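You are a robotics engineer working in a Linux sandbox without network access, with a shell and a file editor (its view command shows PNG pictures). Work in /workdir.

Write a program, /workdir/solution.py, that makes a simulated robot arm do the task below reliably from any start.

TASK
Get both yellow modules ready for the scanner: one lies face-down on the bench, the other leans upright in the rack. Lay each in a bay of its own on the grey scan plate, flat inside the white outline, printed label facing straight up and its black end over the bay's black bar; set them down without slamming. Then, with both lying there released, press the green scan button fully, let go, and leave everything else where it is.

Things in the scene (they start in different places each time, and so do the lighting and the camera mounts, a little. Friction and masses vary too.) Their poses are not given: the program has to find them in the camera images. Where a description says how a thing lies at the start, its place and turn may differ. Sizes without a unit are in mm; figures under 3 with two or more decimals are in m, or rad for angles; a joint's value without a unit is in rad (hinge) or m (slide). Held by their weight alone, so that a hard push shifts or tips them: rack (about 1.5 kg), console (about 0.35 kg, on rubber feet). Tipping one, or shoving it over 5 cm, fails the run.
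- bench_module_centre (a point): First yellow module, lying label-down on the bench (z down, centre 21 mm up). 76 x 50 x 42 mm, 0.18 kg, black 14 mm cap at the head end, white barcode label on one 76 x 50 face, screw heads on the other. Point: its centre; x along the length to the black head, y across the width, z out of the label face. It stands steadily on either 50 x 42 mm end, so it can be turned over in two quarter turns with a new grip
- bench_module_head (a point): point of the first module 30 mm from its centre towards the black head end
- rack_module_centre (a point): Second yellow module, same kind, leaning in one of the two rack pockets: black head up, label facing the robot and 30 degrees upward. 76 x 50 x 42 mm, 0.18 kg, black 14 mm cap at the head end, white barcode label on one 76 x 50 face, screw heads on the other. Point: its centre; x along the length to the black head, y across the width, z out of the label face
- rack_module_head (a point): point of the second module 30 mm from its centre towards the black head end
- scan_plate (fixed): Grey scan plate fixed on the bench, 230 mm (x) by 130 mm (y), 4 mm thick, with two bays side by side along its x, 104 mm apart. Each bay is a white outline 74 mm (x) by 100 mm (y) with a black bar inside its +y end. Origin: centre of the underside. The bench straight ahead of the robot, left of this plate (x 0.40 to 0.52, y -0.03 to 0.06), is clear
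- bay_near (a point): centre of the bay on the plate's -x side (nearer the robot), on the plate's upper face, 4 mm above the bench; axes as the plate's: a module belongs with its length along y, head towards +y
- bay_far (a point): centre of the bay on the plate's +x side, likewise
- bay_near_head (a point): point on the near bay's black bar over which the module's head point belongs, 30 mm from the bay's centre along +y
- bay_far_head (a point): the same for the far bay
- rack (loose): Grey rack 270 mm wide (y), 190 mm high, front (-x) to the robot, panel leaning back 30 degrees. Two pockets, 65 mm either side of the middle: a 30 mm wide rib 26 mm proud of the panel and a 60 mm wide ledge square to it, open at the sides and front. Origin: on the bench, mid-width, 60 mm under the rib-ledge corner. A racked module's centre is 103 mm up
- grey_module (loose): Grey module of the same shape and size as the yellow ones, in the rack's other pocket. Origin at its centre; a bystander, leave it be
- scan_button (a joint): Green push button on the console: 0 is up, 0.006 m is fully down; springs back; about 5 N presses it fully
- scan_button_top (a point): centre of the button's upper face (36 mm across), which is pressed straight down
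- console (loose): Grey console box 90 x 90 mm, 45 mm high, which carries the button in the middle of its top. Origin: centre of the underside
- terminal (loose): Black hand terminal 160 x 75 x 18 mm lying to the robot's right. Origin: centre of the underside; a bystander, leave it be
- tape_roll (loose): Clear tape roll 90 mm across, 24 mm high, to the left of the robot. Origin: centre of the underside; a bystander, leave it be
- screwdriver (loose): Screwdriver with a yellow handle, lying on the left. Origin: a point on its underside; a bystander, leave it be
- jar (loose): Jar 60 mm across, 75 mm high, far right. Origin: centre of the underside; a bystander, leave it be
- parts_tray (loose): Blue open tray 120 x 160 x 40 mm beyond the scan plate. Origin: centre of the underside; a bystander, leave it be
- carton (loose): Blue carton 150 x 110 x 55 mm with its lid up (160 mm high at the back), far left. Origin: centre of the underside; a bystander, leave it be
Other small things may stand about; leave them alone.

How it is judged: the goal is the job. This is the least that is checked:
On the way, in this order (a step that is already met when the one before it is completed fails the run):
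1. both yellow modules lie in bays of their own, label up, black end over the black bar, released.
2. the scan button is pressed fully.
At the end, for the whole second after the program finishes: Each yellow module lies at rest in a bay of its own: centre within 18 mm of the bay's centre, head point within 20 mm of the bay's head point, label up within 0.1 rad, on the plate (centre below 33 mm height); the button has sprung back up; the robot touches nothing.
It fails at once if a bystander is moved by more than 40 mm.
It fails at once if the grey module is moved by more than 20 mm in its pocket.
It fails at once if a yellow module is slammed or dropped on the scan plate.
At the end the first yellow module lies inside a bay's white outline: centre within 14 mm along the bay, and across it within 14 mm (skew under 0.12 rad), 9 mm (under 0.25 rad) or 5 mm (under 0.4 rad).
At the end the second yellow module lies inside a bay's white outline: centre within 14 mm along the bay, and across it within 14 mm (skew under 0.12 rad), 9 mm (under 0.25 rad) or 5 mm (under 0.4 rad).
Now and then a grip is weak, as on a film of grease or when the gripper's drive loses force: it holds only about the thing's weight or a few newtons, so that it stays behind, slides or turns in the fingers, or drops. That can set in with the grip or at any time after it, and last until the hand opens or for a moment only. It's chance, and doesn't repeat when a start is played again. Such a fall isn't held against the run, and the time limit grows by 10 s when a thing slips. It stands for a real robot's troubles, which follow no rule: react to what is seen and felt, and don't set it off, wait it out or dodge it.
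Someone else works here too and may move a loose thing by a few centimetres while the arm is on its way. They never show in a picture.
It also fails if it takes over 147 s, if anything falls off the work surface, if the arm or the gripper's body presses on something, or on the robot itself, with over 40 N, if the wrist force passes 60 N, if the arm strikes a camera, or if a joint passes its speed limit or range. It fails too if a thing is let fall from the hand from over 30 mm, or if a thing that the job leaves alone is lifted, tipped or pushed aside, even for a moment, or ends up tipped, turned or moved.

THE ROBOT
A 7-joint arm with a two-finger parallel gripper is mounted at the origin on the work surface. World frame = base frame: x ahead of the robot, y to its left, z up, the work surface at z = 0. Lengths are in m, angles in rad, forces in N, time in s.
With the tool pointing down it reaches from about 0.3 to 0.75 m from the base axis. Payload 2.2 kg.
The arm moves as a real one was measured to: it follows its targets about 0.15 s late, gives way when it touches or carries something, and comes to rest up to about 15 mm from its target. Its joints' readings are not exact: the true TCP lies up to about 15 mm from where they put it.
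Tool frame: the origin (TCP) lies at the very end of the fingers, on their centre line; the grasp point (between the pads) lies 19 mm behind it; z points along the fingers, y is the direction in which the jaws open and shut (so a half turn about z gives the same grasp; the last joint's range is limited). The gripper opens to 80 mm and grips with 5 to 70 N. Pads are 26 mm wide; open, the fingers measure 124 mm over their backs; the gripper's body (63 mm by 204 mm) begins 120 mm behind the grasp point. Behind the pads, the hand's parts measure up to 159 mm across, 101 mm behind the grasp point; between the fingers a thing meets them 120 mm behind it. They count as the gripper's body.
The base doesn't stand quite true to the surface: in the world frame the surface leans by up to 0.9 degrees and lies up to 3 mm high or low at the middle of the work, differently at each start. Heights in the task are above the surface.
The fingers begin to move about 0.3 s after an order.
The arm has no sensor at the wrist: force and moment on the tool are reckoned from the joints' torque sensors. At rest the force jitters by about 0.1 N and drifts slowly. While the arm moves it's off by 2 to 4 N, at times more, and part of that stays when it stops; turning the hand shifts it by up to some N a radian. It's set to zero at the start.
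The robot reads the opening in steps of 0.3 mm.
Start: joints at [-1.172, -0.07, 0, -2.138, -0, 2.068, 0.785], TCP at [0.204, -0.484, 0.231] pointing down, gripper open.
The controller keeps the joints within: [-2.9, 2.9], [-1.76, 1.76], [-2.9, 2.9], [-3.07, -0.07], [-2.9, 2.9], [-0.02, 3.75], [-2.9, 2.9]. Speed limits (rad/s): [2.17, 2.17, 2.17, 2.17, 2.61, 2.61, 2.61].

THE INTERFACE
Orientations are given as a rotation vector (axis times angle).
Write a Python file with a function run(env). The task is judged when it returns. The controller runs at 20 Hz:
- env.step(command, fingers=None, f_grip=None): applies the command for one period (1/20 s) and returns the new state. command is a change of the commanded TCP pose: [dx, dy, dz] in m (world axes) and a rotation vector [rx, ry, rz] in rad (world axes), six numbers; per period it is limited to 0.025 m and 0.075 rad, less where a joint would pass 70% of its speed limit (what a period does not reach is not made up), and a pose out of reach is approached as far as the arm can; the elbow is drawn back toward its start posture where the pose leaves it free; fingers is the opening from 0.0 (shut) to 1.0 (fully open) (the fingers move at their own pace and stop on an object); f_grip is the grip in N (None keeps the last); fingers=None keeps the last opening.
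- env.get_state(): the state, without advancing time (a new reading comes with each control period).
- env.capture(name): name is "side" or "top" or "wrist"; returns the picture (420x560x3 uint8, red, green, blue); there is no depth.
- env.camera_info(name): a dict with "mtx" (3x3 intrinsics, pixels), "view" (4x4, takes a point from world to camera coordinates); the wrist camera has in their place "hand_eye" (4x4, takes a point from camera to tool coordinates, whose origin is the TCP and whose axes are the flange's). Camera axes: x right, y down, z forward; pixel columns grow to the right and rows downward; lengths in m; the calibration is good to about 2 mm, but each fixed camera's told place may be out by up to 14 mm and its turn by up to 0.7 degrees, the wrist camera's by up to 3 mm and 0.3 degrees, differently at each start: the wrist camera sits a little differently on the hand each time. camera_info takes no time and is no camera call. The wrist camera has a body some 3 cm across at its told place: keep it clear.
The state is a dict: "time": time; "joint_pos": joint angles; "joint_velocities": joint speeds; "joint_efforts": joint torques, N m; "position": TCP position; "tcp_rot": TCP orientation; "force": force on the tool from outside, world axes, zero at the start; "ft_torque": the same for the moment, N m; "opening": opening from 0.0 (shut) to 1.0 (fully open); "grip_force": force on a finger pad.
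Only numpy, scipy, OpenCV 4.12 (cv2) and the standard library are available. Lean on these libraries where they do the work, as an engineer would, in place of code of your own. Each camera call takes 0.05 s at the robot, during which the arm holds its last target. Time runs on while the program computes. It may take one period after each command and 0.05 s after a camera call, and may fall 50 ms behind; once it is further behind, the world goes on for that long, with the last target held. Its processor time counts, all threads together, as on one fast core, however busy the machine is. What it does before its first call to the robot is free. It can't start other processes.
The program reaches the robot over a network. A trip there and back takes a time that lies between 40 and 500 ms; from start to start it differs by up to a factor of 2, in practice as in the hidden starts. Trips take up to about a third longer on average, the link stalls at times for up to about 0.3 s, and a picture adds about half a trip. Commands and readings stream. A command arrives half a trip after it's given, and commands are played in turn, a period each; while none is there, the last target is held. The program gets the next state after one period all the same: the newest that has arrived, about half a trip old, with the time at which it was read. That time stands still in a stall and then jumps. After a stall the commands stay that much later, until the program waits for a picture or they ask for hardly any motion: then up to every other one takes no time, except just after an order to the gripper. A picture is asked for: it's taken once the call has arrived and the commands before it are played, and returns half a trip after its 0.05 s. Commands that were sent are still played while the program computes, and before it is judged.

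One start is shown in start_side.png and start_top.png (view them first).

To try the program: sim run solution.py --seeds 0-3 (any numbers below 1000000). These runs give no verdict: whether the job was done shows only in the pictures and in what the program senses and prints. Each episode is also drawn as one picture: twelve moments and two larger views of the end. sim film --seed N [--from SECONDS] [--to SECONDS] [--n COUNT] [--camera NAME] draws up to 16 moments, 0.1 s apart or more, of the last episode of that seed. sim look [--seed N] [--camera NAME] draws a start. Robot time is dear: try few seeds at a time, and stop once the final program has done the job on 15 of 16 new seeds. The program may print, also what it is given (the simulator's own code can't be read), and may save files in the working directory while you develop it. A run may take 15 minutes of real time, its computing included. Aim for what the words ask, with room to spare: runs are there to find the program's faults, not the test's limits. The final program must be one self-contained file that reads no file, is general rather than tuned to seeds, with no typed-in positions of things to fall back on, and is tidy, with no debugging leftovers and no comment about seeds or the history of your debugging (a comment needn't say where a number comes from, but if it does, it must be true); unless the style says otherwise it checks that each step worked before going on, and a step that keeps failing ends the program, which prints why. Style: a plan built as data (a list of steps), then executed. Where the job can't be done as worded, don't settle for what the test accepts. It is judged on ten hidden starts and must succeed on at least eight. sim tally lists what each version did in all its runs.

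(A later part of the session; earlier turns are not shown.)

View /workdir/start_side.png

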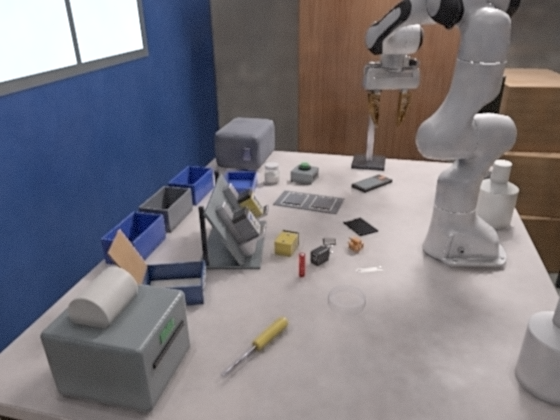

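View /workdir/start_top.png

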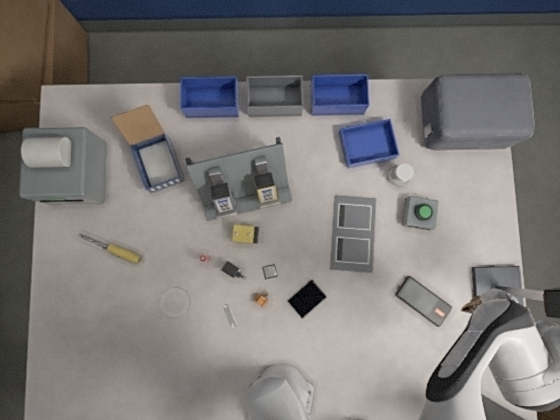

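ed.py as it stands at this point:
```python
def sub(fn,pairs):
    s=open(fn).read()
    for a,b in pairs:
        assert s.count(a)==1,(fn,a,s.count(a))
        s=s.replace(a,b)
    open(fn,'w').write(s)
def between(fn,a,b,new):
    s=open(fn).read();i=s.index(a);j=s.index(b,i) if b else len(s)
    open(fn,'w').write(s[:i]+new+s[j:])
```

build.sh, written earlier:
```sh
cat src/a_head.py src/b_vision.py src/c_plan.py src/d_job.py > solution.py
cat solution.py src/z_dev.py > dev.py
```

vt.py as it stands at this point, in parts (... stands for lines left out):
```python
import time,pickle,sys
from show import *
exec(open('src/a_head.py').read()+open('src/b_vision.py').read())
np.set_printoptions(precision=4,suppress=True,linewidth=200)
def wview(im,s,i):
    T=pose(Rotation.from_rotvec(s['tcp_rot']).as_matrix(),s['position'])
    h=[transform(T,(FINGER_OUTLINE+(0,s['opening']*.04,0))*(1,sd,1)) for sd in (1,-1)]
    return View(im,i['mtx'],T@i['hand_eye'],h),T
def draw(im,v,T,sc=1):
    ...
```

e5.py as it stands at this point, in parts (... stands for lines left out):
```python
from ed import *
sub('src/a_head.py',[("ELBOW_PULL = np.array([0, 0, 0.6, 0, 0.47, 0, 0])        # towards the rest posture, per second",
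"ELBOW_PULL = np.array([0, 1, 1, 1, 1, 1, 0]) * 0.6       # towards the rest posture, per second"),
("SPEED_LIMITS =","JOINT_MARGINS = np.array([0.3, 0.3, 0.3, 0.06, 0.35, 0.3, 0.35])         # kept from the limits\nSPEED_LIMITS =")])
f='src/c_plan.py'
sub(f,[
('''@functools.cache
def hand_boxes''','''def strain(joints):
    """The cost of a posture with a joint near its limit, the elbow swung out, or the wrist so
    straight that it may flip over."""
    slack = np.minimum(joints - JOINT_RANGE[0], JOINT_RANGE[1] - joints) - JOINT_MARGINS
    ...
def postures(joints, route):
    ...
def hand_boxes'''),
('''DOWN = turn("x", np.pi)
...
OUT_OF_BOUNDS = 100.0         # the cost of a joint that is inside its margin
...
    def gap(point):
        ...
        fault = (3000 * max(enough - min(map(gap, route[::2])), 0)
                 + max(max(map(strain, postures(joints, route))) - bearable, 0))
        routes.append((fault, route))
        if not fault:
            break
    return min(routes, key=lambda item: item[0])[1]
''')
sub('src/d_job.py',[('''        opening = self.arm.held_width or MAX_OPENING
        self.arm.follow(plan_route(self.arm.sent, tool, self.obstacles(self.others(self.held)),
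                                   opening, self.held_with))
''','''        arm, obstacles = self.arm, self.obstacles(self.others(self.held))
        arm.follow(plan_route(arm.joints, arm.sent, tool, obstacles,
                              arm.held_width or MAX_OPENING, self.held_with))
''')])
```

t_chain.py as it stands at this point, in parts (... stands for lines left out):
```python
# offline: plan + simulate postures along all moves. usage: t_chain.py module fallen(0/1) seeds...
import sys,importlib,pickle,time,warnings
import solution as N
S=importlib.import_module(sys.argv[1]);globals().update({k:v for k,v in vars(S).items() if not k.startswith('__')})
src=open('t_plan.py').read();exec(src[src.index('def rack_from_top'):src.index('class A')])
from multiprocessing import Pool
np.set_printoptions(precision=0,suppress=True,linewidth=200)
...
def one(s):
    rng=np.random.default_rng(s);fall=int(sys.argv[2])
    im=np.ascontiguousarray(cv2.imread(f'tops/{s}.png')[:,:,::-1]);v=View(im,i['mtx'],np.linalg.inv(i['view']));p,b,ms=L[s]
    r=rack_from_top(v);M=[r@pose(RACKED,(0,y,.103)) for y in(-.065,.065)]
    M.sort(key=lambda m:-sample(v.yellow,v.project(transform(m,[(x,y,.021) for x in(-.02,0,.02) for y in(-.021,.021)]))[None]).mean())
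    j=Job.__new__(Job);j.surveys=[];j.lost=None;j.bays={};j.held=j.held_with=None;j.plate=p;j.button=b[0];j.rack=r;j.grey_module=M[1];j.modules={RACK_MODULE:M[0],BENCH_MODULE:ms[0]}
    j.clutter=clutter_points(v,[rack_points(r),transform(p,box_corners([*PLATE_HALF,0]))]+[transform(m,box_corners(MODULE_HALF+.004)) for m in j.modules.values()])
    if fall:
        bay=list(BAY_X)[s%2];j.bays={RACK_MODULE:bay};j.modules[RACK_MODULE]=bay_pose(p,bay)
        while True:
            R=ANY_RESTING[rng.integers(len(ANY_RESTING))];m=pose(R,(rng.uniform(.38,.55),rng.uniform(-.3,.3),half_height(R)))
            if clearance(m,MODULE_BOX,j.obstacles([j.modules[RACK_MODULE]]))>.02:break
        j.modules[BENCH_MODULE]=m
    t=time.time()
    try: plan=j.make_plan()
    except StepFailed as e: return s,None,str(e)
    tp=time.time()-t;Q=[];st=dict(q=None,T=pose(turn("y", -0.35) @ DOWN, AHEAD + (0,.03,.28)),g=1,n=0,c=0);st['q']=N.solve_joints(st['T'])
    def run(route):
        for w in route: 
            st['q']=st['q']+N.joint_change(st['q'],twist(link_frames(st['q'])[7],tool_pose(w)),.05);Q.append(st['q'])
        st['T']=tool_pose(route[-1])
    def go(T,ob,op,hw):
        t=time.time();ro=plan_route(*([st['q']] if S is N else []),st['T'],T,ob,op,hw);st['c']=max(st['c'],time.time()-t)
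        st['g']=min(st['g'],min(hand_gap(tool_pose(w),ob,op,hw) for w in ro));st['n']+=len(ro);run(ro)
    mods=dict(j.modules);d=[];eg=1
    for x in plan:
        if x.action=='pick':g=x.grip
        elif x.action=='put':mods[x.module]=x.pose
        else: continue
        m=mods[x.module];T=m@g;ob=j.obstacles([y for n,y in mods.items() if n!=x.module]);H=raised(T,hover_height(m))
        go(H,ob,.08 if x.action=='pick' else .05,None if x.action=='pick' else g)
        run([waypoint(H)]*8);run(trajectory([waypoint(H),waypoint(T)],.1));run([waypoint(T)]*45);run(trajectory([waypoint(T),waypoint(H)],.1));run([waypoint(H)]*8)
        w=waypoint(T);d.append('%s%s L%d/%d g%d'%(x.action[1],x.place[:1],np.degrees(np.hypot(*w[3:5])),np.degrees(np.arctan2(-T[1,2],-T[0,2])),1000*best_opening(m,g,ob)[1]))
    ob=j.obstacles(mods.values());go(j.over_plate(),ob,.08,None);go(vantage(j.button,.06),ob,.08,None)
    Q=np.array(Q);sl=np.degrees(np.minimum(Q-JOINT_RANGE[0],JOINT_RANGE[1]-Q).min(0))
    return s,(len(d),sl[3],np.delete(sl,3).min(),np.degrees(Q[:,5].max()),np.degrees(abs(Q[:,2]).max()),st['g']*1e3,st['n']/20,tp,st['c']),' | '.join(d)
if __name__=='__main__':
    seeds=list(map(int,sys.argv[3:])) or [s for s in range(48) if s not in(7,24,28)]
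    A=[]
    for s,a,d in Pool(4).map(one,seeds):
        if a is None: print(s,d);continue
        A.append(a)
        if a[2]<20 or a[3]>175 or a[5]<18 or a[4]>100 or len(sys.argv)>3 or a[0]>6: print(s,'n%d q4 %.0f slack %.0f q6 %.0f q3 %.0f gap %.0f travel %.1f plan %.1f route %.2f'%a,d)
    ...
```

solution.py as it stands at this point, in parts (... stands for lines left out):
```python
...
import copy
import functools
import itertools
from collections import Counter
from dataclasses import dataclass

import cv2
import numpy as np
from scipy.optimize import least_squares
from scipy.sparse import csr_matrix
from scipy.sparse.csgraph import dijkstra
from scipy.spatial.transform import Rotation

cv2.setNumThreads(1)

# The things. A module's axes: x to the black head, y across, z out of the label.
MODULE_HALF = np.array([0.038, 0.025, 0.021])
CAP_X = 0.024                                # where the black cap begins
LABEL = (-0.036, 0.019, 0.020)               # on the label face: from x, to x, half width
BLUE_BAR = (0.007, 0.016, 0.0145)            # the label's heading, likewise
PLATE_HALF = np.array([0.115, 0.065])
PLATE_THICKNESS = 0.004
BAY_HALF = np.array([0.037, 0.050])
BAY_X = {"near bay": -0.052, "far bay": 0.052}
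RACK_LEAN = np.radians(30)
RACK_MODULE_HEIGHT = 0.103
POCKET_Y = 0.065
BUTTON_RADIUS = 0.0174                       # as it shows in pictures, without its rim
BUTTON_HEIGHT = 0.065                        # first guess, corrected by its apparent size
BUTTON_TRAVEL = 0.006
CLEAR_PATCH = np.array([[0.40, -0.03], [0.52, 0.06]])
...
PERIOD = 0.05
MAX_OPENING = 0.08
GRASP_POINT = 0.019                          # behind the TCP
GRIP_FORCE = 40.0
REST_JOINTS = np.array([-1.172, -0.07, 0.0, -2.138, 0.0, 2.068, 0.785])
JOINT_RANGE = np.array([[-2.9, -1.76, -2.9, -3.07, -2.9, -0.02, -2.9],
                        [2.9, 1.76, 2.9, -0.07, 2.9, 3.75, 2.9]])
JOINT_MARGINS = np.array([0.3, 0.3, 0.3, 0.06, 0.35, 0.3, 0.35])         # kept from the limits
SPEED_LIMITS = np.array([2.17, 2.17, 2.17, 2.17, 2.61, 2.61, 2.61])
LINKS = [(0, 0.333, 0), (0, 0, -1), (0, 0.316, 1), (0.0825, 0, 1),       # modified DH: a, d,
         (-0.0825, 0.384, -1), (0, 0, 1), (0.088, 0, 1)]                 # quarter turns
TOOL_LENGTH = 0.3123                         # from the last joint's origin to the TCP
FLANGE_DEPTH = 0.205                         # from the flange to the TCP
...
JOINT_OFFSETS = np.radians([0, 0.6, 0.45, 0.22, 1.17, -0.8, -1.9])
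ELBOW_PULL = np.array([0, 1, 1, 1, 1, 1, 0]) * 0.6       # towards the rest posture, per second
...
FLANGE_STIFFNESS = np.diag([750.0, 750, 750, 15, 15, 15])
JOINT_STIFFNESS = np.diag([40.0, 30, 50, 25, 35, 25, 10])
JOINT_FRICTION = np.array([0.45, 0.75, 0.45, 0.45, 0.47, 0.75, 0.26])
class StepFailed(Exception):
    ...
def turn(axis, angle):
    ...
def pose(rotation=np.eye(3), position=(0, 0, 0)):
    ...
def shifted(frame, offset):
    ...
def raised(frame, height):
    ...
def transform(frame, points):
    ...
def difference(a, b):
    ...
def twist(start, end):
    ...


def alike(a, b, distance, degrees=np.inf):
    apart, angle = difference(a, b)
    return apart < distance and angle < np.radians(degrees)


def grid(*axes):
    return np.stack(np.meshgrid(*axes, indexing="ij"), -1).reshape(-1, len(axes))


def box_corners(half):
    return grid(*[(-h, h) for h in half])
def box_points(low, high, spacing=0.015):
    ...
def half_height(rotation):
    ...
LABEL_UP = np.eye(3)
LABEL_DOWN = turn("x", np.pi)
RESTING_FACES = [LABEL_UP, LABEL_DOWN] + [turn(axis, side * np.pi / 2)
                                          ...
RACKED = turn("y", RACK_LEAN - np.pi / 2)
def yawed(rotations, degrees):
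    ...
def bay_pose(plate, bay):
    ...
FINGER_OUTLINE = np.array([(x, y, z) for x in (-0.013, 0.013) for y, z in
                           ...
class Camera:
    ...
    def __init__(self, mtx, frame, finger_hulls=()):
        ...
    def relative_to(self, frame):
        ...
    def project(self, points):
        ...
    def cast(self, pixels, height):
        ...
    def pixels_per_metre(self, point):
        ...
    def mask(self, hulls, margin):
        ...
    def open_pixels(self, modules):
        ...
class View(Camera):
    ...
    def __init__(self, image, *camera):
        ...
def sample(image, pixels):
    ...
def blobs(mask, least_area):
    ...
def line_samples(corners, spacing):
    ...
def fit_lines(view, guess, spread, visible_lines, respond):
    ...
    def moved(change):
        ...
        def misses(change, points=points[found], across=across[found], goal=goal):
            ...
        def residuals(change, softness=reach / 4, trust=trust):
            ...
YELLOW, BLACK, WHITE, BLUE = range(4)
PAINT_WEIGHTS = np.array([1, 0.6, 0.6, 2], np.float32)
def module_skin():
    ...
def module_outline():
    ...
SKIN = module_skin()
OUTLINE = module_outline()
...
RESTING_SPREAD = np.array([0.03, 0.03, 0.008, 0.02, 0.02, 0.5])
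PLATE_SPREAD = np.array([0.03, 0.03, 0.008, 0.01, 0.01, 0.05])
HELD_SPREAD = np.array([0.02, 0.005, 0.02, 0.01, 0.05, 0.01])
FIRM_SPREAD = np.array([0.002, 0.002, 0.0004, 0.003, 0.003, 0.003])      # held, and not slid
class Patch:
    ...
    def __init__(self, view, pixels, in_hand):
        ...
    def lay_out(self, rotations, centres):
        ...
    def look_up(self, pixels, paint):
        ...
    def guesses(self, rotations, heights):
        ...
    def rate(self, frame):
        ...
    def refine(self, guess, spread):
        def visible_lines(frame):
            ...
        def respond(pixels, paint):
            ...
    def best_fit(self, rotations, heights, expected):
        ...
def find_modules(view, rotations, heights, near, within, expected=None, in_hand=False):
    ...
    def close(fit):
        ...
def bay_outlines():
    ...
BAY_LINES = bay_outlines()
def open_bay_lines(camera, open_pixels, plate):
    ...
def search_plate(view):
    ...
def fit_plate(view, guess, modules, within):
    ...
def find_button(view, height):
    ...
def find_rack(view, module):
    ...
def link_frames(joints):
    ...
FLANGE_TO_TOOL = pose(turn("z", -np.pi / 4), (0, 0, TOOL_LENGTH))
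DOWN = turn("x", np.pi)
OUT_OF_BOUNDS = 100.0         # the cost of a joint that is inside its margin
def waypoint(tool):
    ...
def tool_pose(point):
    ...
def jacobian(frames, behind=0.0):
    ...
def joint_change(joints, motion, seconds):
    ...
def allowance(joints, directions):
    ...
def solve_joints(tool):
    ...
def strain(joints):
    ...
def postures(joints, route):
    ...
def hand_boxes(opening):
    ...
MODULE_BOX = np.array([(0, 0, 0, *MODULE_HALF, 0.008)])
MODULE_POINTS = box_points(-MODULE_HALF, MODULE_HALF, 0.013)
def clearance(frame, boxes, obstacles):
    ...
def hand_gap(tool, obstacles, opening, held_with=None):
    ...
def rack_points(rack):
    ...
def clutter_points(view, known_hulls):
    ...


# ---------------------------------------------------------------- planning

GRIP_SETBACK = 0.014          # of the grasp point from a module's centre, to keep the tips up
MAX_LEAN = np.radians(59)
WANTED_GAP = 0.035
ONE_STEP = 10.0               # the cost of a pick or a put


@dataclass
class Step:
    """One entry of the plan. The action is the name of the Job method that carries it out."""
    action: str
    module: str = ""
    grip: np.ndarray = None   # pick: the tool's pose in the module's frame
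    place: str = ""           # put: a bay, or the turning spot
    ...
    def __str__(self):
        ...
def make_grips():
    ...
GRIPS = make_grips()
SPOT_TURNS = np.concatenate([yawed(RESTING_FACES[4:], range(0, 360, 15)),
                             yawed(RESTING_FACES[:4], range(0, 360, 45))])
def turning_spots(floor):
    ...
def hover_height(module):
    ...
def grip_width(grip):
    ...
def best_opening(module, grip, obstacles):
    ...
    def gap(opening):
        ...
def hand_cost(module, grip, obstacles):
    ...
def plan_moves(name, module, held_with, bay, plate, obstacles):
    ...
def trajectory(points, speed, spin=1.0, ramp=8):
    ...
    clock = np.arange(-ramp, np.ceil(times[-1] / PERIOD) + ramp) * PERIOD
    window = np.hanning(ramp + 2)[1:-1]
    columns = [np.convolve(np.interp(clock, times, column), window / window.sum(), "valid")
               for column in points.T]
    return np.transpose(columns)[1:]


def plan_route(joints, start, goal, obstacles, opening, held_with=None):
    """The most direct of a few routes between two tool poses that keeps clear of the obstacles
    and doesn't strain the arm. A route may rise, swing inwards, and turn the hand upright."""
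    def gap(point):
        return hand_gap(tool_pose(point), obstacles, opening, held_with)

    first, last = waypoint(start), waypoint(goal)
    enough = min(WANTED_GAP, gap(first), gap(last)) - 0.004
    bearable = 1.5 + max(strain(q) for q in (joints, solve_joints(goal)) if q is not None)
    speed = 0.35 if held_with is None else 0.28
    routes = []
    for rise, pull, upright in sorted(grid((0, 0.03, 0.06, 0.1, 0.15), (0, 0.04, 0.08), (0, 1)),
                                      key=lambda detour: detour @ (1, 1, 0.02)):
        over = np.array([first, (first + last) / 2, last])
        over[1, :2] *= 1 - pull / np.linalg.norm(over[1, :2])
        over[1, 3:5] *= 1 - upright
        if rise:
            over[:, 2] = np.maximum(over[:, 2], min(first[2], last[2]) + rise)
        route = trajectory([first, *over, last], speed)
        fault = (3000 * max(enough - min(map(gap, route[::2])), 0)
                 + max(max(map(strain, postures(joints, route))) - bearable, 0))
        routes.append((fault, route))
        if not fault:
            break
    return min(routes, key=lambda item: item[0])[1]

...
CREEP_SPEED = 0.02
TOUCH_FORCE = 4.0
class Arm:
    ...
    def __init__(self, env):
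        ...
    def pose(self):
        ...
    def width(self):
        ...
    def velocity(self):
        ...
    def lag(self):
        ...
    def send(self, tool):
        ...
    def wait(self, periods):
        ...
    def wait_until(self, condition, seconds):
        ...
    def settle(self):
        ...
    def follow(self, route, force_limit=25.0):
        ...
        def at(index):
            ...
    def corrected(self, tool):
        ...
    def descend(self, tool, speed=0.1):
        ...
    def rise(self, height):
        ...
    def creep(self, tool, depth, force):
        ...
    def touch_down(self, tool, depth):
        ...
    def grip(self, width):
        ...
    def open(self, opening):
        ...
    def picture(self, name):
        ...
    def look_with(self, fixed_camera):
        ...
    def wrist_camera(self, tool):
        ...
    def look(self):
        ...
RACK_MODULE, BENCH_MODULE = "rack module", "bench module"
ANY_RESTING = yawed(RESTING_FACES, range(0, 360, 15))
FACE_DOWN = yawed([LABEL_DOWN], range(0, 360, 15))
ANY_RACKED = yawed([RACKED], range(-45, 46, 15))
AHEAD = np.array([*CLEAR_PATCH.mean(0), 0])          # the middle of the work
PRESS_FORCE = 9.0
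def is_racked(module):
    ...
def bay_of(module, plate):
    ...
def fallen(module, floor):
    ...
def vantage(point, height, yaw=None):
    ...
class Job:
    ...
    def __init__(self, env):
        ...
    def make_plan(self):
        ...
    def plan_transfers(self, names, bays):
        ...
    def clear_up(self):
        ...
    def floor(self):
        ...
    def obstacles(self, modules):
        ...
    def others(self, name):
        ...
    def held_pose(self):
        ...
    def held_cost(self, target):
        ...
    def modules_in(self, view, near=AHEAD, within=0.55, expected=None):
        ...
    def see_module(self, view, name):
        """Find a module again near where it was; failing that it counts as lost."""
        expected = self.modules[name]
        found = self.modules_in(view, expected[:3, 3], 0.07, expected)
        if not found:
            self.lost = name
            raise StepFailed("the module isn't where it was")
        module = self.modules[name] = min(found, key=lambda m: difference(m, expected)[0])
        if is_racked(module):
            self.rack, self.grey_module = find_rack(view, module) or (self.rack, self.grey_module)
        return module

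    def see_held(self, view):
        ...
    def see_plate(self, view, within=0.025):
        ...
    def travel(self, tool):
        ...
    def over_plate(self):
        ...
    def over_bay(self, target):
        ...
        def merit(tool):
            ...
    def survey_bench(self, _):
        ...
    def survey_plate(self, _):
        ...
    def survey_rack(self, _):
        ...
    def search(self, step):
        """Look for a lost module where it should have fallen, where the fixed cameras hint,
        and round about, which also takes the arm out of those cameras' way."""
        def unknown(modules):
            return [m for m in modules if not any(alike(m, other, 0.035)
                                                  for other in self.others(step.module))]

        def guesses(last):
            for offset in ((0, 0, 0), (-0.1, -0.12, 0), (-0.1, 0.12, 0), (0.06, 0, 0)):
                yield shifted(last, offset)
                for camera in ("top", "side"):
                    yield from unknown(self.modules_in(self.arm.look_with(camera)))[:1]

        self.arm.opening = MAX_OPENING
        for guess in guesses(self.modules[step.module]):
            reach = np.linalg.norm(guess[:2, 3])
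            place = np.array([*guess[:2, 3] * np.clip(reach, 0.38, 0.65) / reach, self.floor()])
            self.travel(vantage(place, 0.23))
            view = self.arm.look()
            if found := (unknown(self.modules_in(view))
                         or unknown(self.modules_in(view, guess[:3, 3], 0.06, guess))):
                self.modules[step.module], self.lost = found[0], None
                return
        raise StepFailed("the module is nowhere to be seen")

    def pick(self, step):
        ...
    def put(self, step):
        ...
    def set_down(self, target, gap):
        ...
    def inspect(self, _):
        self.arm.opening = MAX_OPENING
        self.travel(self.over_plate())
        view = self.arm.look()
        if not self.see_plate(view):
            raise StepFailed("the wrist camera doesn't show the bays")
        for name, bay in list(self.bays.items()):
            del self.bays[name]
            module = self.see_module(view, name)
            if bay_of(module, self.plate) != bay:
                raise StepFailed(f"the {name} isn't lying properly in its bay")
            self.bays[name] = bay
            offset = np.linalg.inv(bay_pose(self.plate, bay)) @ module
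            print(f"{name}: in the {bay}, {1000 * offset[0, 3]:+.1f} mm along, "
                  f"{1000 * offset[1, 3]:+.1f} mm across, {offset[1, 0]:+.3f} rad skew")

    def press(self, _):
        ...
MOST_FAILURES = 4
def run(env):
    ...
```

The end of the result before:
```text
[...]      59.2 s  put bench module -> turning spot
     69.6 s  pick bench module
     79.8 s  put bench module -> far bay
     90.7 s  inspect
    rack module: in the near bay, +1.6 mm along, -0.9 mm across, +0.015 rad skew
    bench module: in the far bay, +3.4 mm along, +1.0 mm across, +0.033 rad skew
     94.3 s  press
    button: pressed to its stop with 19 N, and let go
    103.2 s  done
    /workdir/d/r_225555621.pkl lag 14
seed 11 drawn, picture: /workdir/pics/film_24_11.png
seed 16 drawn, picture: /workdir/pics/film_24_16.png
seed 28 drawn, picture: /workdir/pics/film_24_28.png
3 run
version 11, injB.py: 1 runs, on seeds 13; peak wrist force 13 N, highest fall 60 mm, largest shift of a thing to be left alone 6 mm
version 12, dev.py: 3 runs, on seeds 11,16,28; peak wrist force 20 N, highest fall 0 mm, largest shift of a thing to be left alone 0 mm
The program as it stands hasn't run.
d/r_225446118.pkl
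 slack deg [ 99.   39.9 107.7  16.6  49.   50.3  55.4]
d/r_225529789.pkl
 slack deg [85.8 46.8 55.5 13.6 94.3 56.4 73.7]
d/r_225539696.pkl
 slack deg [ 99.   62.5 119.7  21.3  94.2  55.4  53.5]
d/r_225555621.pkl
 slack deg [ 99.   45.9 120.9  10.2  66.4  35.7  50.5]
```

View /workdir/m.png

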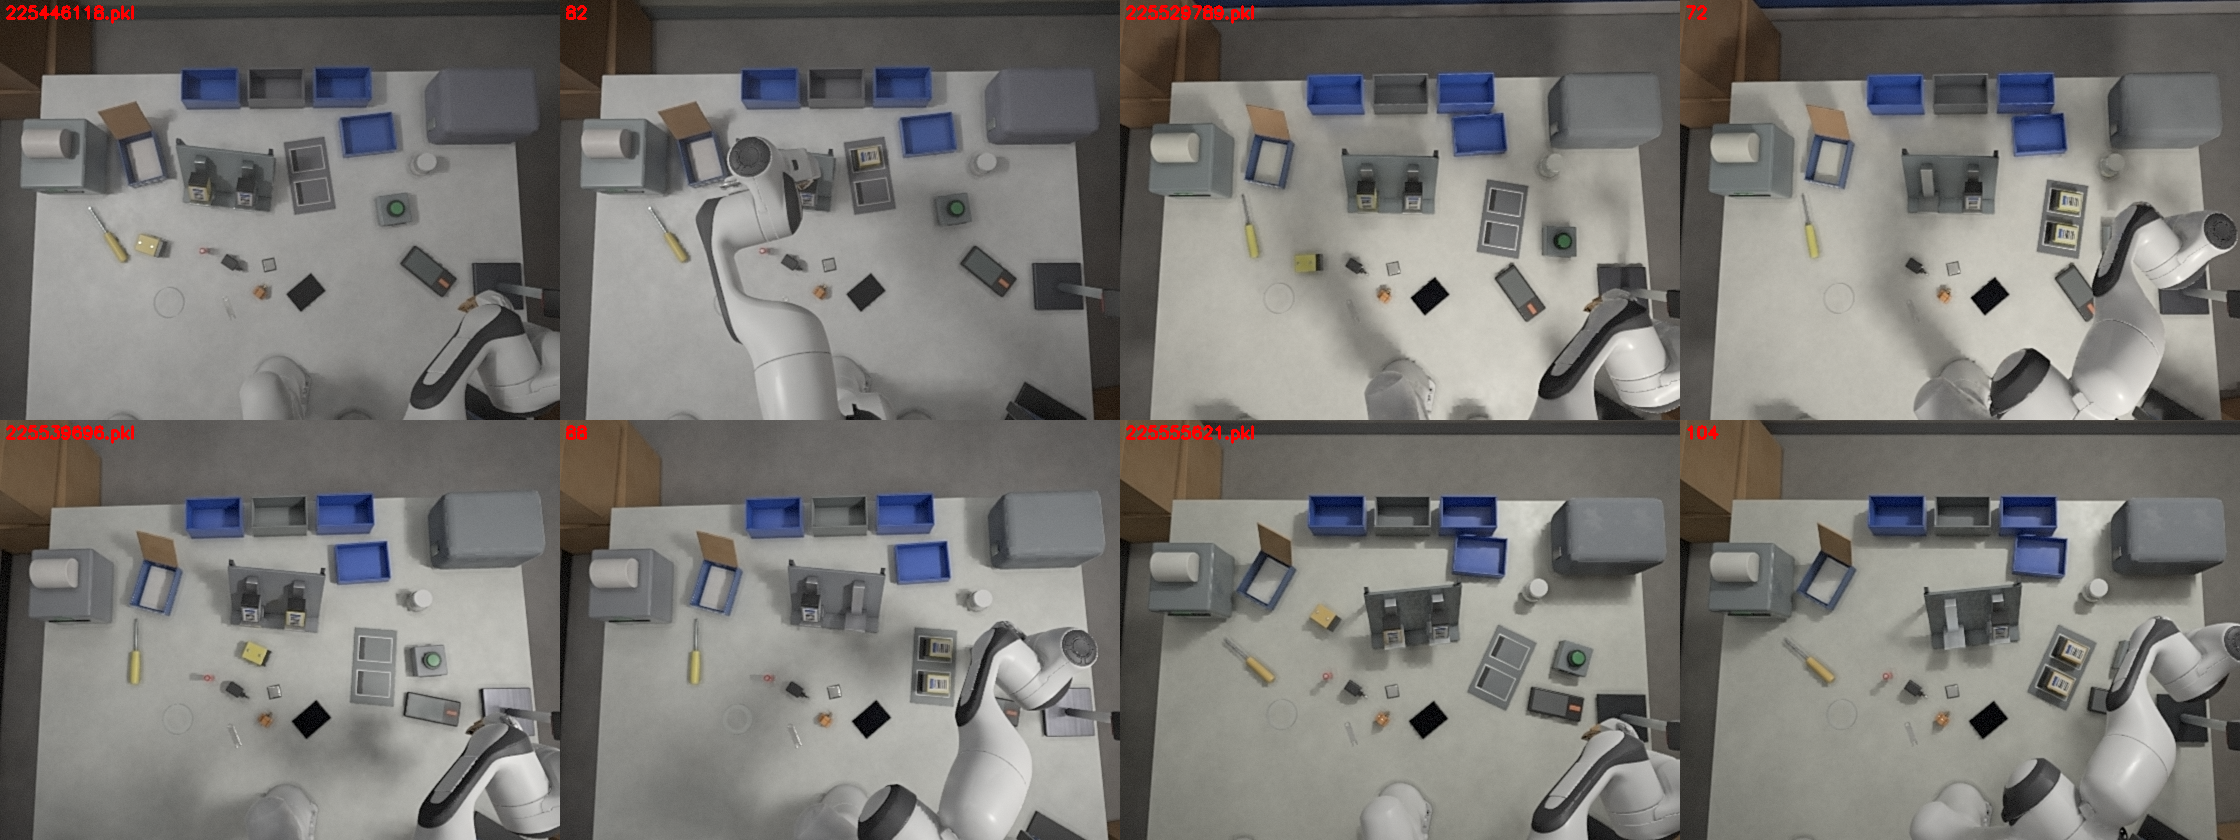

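```bash
cd /workdir && python3 an.py d/r_225446118.pkl 5 90 2>/dev/null| cut -c1-200; cp m.png m4.png;  python3 an.py d/r_225446118.pkl 62 76 >/dev/null 2>&1
```

View /workdir/m.png

View /workdir/m4.png

```text
5.7 wrist tool [458.   42.5 279.7   2.5 -21.1   0.1] op 79.8 F 0
      mod 7  0.14s ['[573.  227.5 103.2] [-59.8  -0.5  -6.5]'] 
      mod 24  0.08s ['[405.2 389.2  23.1] [179.7   0.3  71.9]'] exp [408.7 388.2  25.7] [-180.     0.2   71.6]
11.1 wrist tool [574.9 225.2 181.1  -4.8 -48.4 173.5] op 79.8 F 0
      mod 151  0.14s ['[569.2 229.1 108.3] [-59.1  -0.1  -7.8]'] exp [573.  227.5 103.2] [-59.8  -0.5  -6.5]
13.2 wrist tool [573.1 227.  113.   -7.8 -53.5 172.6] op 79.8 F 0
      mod 151  0.24s ['[569.6 229.4 107.6] [-58.1   0.3  -7. ]'] exp [569.2 229.1 108.3] [-59.1  -0.1  -7.8]
17.3 wrist tool [574.5 230.9 183.5  -5.8 -52.8 173. ] op 47.5 F 40
      mod 36 held 0.02s ['[ 1.4  2.2 -3.7] [175.   0.  -0.]'] exp [ 1.5  0.  -3.8] [175.   0.  -0.]
23.4 wrist tool [556.2 118.3 234.4  -2.6   4.1  13.4] op 79.8 F 0
      mod 151  0.20s ['[384.6 360.3  20.1] [179.6   0.1  71.4]', '[569.6 146.3  19. ] [  0.3 -88.8  70.6]'] 
26.6 wrist tool [385.5 361.1  73.7 -29.8  10.1  71.5] op 79.8 F 0
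      mod 151  0.19s ['[386.  359.3  23.8] [179.3  -0.   72.2]'] exp [384.6 360.3  20.1] [179.6   0.1  71.4]
28.5 wrist tool [383.3 352.3  31.  -33.4  10.6  72.4] op 79.8 F 0
      mod 151  0.22s ['[385.8 358.6  24.4] [179.    0.1  71.9]'] exp [386.  359.3  23.8] [179.3  -0.   72.2]
32.3 wrist tool [387.5 359.7  80.2 -32.1  10.7  71.8] op 47.5 F 40
      mod 36 held 0.02s ['[ 2.5  2.5 -3.3] [-35.1  -0.  179.9]'] exp [ 0.2 -0.  -4. ] [-35.   0. 180.]
36.0 wrist tool [419.7  27.9 107.1  47.9  30.4 119.9] op 47.5 F 40
      mod 36 held 0.02s ['[ 2.6  2.5 -3.2] [-35.1  -0.  179.9]'] exp [ 2.5  2.5 -3.3] [-35.1  -0.  179.9]
43.1 wrist tool [418.3  26.9 116.4  48.   27.8 120.6] op 79.8 F 0
      mod 151  0.12s ['[418.7  28.4  38. ] [ 90.    0.1 120.7]'] exp [420.2  26.5  39.5] [ 89.7  -0.5 119.9]
46.4 wrist tool [420.   26.8 111.7 -35.4 -22.  120.6] op 79.8 F 0
      mod 151  0.12s ['[420.7  28.5  40.4] [ 90.3  -0.1 121.4]'] exp [418.7  28.4  38. ] [ 90.    0.1 120.7]
48.5 wrist tool [418.9  26.1  40.8 -38.3 -22.9 121.8] op 79.8 F 0
      mod 151  0.12s ['[420.3  29.5  40.7] [ 89.5   0.1 120.9]'] exp [420.7  28.5  40.4] [ 90.3  -0.1 121.4]
52.2 wrist tool [426.2  26.9 115.9 -38.4 -23.6 120.4] op 47.5 F 40
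      mod 36 held 0.03s ['[ 4.1  2.4 -4.7] [-135.    0. -180.]'] exp [ 3.9 -0.  -4.7] [-135.    0. -180.]
55.9 wrist tool [ 680.9 -121.2   82.2   41.4    6.6   97.4] op 47.5 F 40
      mod 36 held 0.16s ['[ 4.7  2.1 -6.6] [-136.3   -0.1 -179.8]'] exp [ 4.1  2.4 -4.7] [-135.    0. -180.]
      plate [621.  -96.    7.6] [0.  0.1 8. ]
62.6 wrist tool [672.7 -86.1  84.1  44.3   5.5  98.4] op 79.8 F 0
      mod 151  0.12s ['[671.9 -86.9  29.6] [-1.  -0.3 98. ]'] exp [671.6 -88.7  28.6] [-0.6 -0.1 97.7]
      plate [622.1 -97.8   7.9] [-0.1  0.2  7.6]
67.2 wrist tool [409.  386.8  84.3 -35.6  10.4  72.9] op 79.8 F 0
      mod 151  0.11s [] exp [405.2 389.2  23.1] [179.7   0.3  71.9]
70.0 wrist tool [387.8 365.7 239.8  -3.5   1.7  44.1] op 79.8 F 0
      mod 151  0.23s [] 
      mod 151  0.12s [] exp [405.2 389.2  23.1] [179.7   0.3  71.9]
71.0 top tool [387.8 365.7 239.8  -3.5   1.7  44.1] op 79.8 F 0
      mod 151  0.30s ['[678.9 -75.8  25.7] [ 0.1  0.5 99.8]', '[595.9 157.7  26.9] [-19.   89.4  86.4]'] 
73.5 wrist tool [570.5 148.4 238.9  -2.5   3.1  15. ] op 79.8 F 0
      mod 151  0.40s ['[570.  144.2  20.6] [-10.9 -88.7  56.1]', '[671.  -86.9  28.1] [ 0.2  0.3 98.2]', '[378.6 486.8  39.2] [ 89.7   0.1 125.6]'] 
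75.9 wrist tool [544.2 138.1 238.6  -1.9   3.8  14.1] op 79.8 F 0
      mod 151  0.39s ['[578.2 141.   41.9] [ 90.   -0.  -19.2]', '[379.6 483.7  41.8] [ 90.    0.  126.2]'] 
78.3 wrist tool [549.8 132.  233.7  -0.5  -0.   13.5] op 79.8 F 0
      mod 151  0.28s ['[575.8 146.2  22.4] [-28.3  89.9  92.4]', '[671.4 -85.8  29.7] [ 0.1 -0.1 98.2]'] 
80.6 wrist tool [545.8 136.9 234.3  -0.3  -0.2  14. ] op 79.8 F 0
      mod 151  0.34s ['[575.7 145.   23.4] [-68.7  89.9 134.6]'] 
81.6 top tool [545.8 137.  234.3  -0.3  -0.2  14. ] op 79.8 F 0
```

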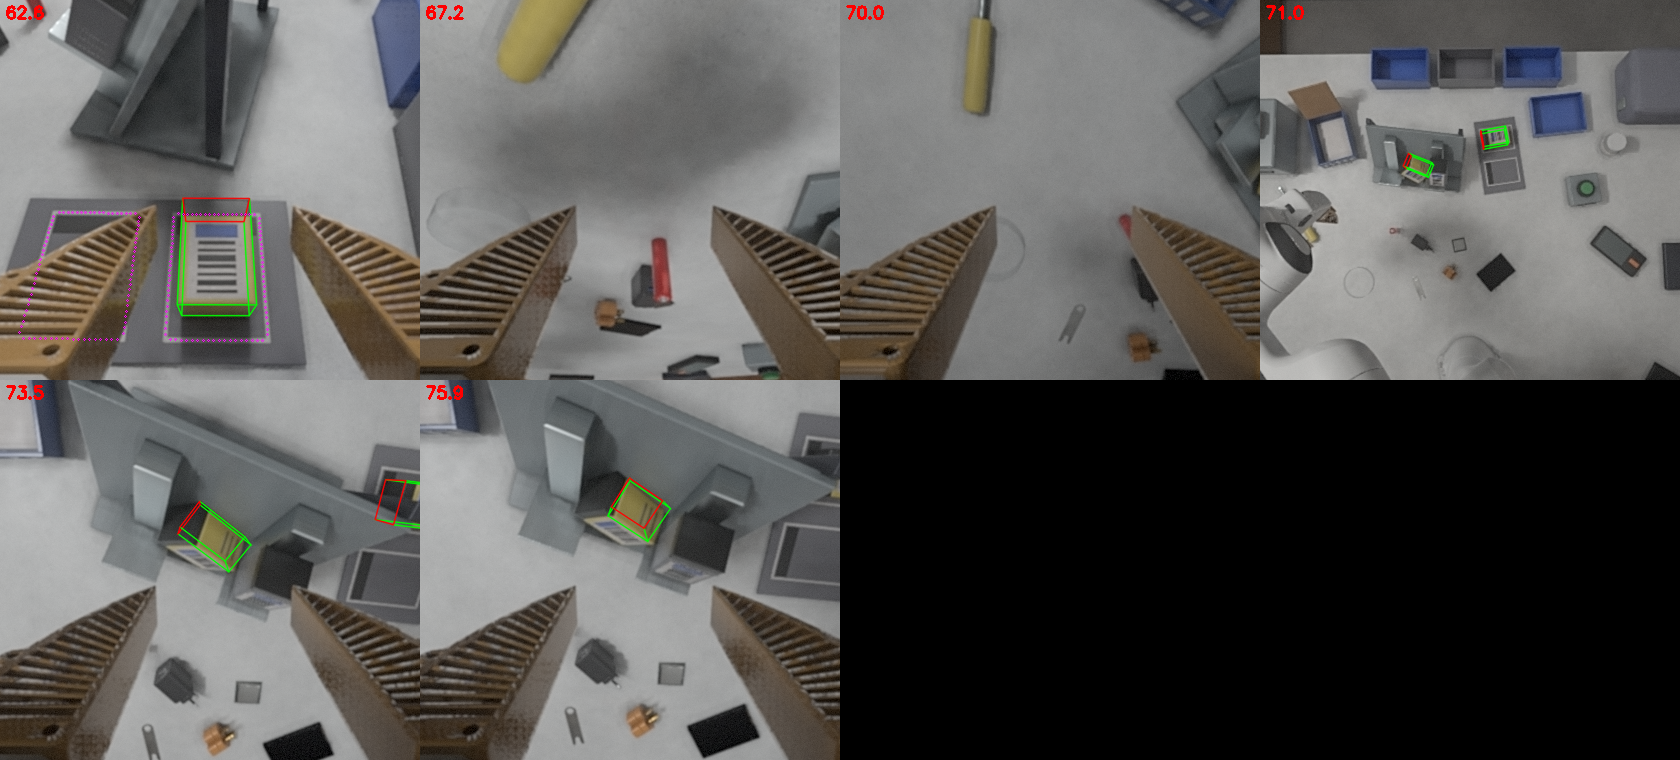

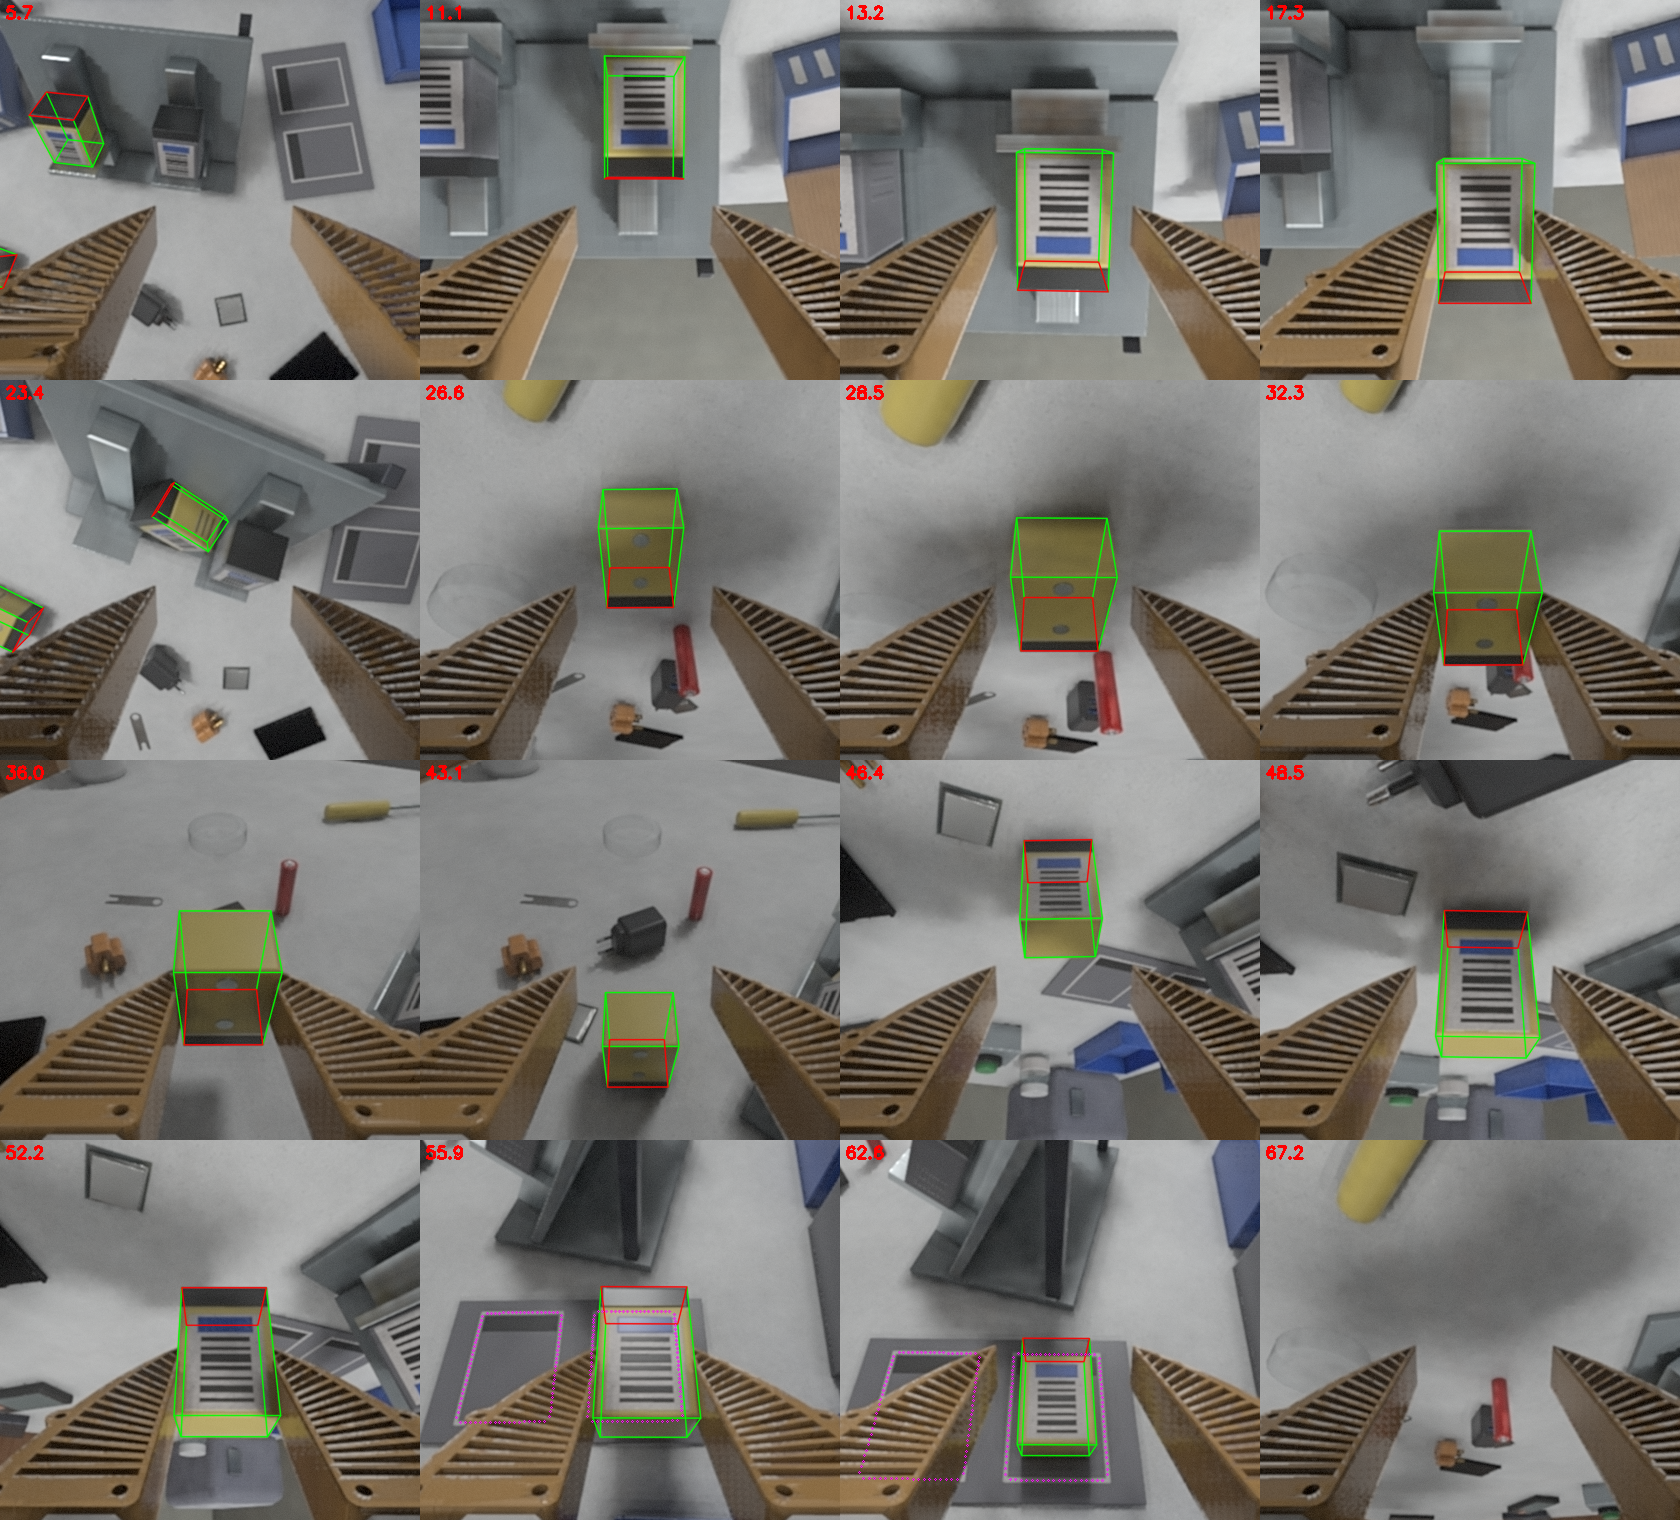

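```bash
cd /workdir && cat > e6.py <<'E'
from ed import *
sub('src/a_head.py',[("from scipy.spatial.transform import Rotation","from scipy.spatial import KDTree\nfrom scipy.spatial.transform import Rotation")])
between('src/c_plan.py',"def plan_route(",None,'''def detours(first, last, avoid=None):
    """Chains of waypoints that may rise, swing in or out, and turn the hand upright on the way.
    The most direct come first; passing above the points to avoid counts as a detour."""
    below = None if avoid is None else KDTree(avoid[:, :2])
    chains = []
    for rise, (share, pull), upright in itertools.product((0, 0.03, 0.06, 0.1, 0.15), SWINGS, (0, 1)):
        over = np.array([first, first + share * (last - first), last])
        over[1, :2] *= 1 - pull / np.linalg.norm(over[1, :2])
        over[1, 3:5] *= 1 - upright
        if rise:
            over[:, 2] = np.maximum(over[:, 2], min(first[2], last[2]) + rise)
        extra = rise + abs(pull) + 0.02 * upright
        if below is not None:
            exposed = below.query(np.linspace(over[:-1, :2], over[1:, :2], 12))[0] < 0.04
            extra += 1.5 * exposed.mean(0) @ np.linalg.norm(np.diff(over[:, :2], axis=0), axis=1)
        chains.append((extra, [first, *over, last]))
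    return [chain for _, chain in sorted(chains, key=lambda item: item[0])]


def plan_route(joints, start, goal, obstacles, opening, held_with=None):
    """A route between two tool poses that keeps clear of the obstacles and doesn't strain the
    arm, or else the one that comes closest. A module is carried round things where it can be."""
    def gap(point):
        return hand_gap(tool_pose(point), obstacles, opening, held_with)

    first, last = waypoint(start), waypoint(goal)
    enough = min(WANTED_GAP, gap(first), gap(last)) - 0.004
    bearable = 1.5 + max(strain(q) for q in (joints, solve_joints(goal)) if q is not None)
    speed, avoid = (0.35, None) if held_with is None else (0.28, obstacles)
    best, least_fault = None, np.inf
    for chain in detours(first, last, avoid):
        route = trajectory(chain, speed)
        fault = 3000 * max(enough - min(map(gap, route[::2])), 0)
        if fault < least_fault:
            fault += max(max(map(strain, postures(joints, route))) - bearable, 0)
        if fault < least_fault:
            best, least_fault = route, fault
        if least_fault < 0.5:
            break
    return best
''')
sub('src/c_plan.py',[("ONE_STEP = 10.0               # the cost of a pick or a put\n","""ONE_STEP = 10.0               # the cost of a pick or a put
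# Where along a route it may swing towards the base, and how far.
SWINGS = [(0.5, 0), (0.5, 0.04), (0.5, 0.08), (0.5, -0.04), (0.1, 0.06), (0.1, 0.1)]
""")])
between('src/d_job.py',"        def unknown(modules):","        self.arm.opening = MAX_OPENING\n        for guess",'''        def unknown(modules):
            for other in self.others(step.module):
                nearest = nearest_first(modules, other)
                modules = nearest[1:] if nearest and alike(nearest[0], other, 0.06) else nearest
            return nearest_first(modules, last)

        def guesses():
            for offset in ((0, 0, 0), (-0.1, -0.12, 0), (-0.1, 0.12, 0), (0.06, 0, 0)):
                yield shifted(last, offset)
                for camera in ("top", "side"):
                    yield from unknown(self.modules_in(self.arm.look_with(camera)))[:1]

        last = self.modules[step.module]
''')
sub('src/d_job.py',[("for guess in guesses(self.modules[step.module]):","for guess in guesses():"),
("min(found, key=lambda m: difference(m, expected)[0])","nearest_first(found, expected)[0]")])
sub('src/a_head.py',[("def grid(*axes):",'''def nearest_first(frames, other):
    return sorted(frames, key=lambda frame: difference(frame, other)[0])


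def grid(*axes):''')])
sub('t_chain.py',[("st['n']+=len(ro);run(ro)","st['n']+=len(ro);run(ro)\n        if hw is not None: st['x']=st.get('x',0)+(N.KDTree(ob[:,:2]).query(ro[:,:2])[0]<.035).sum()/20"),("tp,st['c']),","tp,st['c'],st['x']),"),("route %.2f'","route %.2f exposed %.1f'")])
E
cp solution.py sol_old.py; python3 e6.py; sh build.sh; sed -i "s/\*(\[st\['q'\]\] if S is N else \[\])/st['q']/" t_chain.py
export OMP_NUM_THREADS=1 OPENBLAS_NUM_THREADS=1; for m in sol_old solution; do for f in 0 1; do echo == $m $f; python3 t_chain.py $m $f | tail -6; done; done; python3 t_chain.py solution 0 | cut -c1-200
```

```text
== sol_old 0
n,q4,slack,q6,q3,gap,travel,plan,route
[[  6.    8.   21.7 151.7  31.7  23.   13.7   0.1   0.    0.7]
 [  6.   12.1  41.7 154.4  35.   31.1  14.    0.1   0.    0.8]
 [  6.   18.6  49.3 159.3  51.4  34.   14.7   0.1   0.    0.9]
 [  6.   23.6  54.  169.  106.8  40.   15.3   1.5   0.1   1.6]
 [  6.   25.5  56.4 177.5 112.6  40.   23.1   2.4   0.7   4.4]]
== sol_old 1
n,q4,slack,q6,q3,gap,travel,plan,route
[[  2.    4.7  15.3 136.5  11.9  15.3   6.3   0.    0.    0. ]
 [  2.    9.   23.5 136.5  15.4  32.1   7.1   0.    0.    0. ]
 [  4.   23.3  49.1 151.8  28.1  40.   11.4   0.1   0.    0. ]
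 [  4.   25.5  58.2 166.9  85.5  40.   14.6   0.6   0.1   0.3]
 [  6.   25.5  67.  199.6 126.6  40.   20.8   1.1   0.4   0.9]]
== solution 0
n,q4,slack,q6,q3,gap,travel,plan,route
[[  6.    8.   22.6 151.7  31.7  23.   13.6   0.1   0.    0.6]
 [  6.   13.2  41.7 154.4  35.   31.2  14.1   0.1   0.    0.6]
 [  6.   18.6  49.2 160.   54.   35.7  14.8   0.1   0.    0.8]
 [  6.   23.6  54.  170.3 107.5  40.   15.3   1.5   0.1   1.1]
 [  6.   25.5  56.4 180.  113.5  40.   22.9   2.4   0.7   4. ]]
== solution 1
n,q4,slack,q6,q3,gap,travel,plan,route
[[  2.    5.2  15.2 136.5  11.9  15.3   6.3   0.    0.    0. ]
 [  2.    9.8  23.5 136.5  15.4  32.1   7.1   0.    0.    0. ]
 [  4.   23.3  49.1 151.5  28.1  40.   11.4   0.1   0.    0. ]
 [  4.   25.5  58.2 166.1  67.8  40.   14.5   0.7   0.    0.1]
 [  6.   25.5  67.  199.7 109.   40.   20.8   1.2   0.8   0.5]]
4 n6 q4 13 slack 47 q6 168 q3 106 gap 33 travel 14.4 plan 0.1 route 0.02 exposed 0.6 i L15/176 g38 | un L45/81 g34 | i L44/119 g40 | ut L45/-105 g40 | i L45/75 g40 | uf L44/-98 g28
9 n6 q4 16 slack 43 q6 160 q3 108 gap 32 travel 15.3 plan 0.2 route 0.03 exposed 1.1 i L15/-180 g38 | un L45/97 g40 | i L44/101 g40 | ut L45/-105 g40 | i L45/75 g35 | uf L44/-82 g28
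18 n6 q4 17 slack 49 q6 166 q3 108 gap 33 travel 14.3 plan 0.1 route 0.02 exposed 1.1 i L14/164 g38 | un L45/73 g25 | i L45/116 g40 | ut L45/-105 g40 | i L45/75 g40 | uf L44/-106 g28
20 n6 q4 15 slack 56 q6 158 q3 108 gap 38 travel 15.2 plan 0.1 route 0.05 exposed 1.4 i L15/-170 g38 | uf L45/93 g38 | i L44/114 g37 | ut L45/-105 g40 | i L45/75 g40 | un L44/-86 g28
21 n6 q4 8 slack 28 q6 178 q3 94 gap 32 travel 14.8 plan 2.1 route 0.04 exposed 0.9 i L24/168 g38 | un L34/65 g40 | i L54/87 g39 | ut L35/-45 g15 | i L45/135 g40 | uf L44/-114 g28
26 n6 q4 16 slack 48 q6 158 q3 108 gap 40 travel 14.7 plan 0.1 route 0.02 exposed 0.6 i L15/-170 g38 | un L45/101 g34 | i L44/96 g40 | ut L45/-105 g40 | i L45/75 g38 | uf L44/-78 g28
29 n6 q4 14 slack 23 q6 180 q3 107 gap 32 travel 22.9 plan 0.2 route 0.05 exposed 0.8 i L45/-180 g37 | un L14/89 g40 | i L44/119 g40 | ut L45/-105 g40 | i L45/75 g40 | uf L44/-90 g28
36 n6 q4 11 slack 51 q6 164 q3 106 gap 40 travel 14.8 plan 0.1 route 0.02 exposed 0.8 i L24/162 g38 | un L35/86 g40 | i L44/113 g40 | ut L45/-105 g40 | i L45/75 g40 | uf L44/-94 g28
38 n6 q4 18 slack 53 q6 159 q3 114 gap 40 travel 14.0 plan 0.2 route 0.02 exposed 0.7 i L15/-170 g38 | un L45/86 g30 | i L44/121 g40 | ut L45/-90 g34 | i L45/89 g32 | uf L44/-94 g28
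39 n6 q4 12 slack 49 q6 164 q3 106 gap 40 travel 14.5 plan 0.1 route 0.02 exposed 1.1 i L15/168 g38 | un L45/89 g40 | i L44/110 g40 | ut L45/-105 g40 | i L45/75 g40 | uf L44/-90 g28
42 n6 q4 10 slack 48 q6 167 q3 106 gap 38 travel 14.7 plan 0.1 route 0.02 exposed 0.9 i L15/172 g38 | un L45/86 g40 | i L44/118 g40 | ut L45/-105 g40 | i L45/75 g40 | uf L44/-94 g28
47 n6 q4 13 slack 52 q6 163 q3 107 gap 40 travel 15.1 plan 0.1 route 0.02 exposed 0.6 i L24/168 g38 | un L35/86 g40 | i L44/99 g33 | ut L45/-105 g40 | i L45/75 g40 | uf L44/-94 g28
n,q4,slack,q6,q3,gap,travel,plan,route
[[  6.    8.   22.6 151.7  31.7  23.   13.6   0.1   0.    0.6]
 [  6.   13.2  41.7 154.4  35.   31.2  14.1   0.1   0.    0.6]
 [  6.   18.6  49.2 160.   54.   35.7  14.8   0.1   0.    0.8]
 [  6.   23.6  54.  170.3 107.5  40.   15.3   1.6   0.1   1.1]
 [  6.   25.5  56.4 180.  113.5  40.   22.9   2.6   0.7   4. ]]
```

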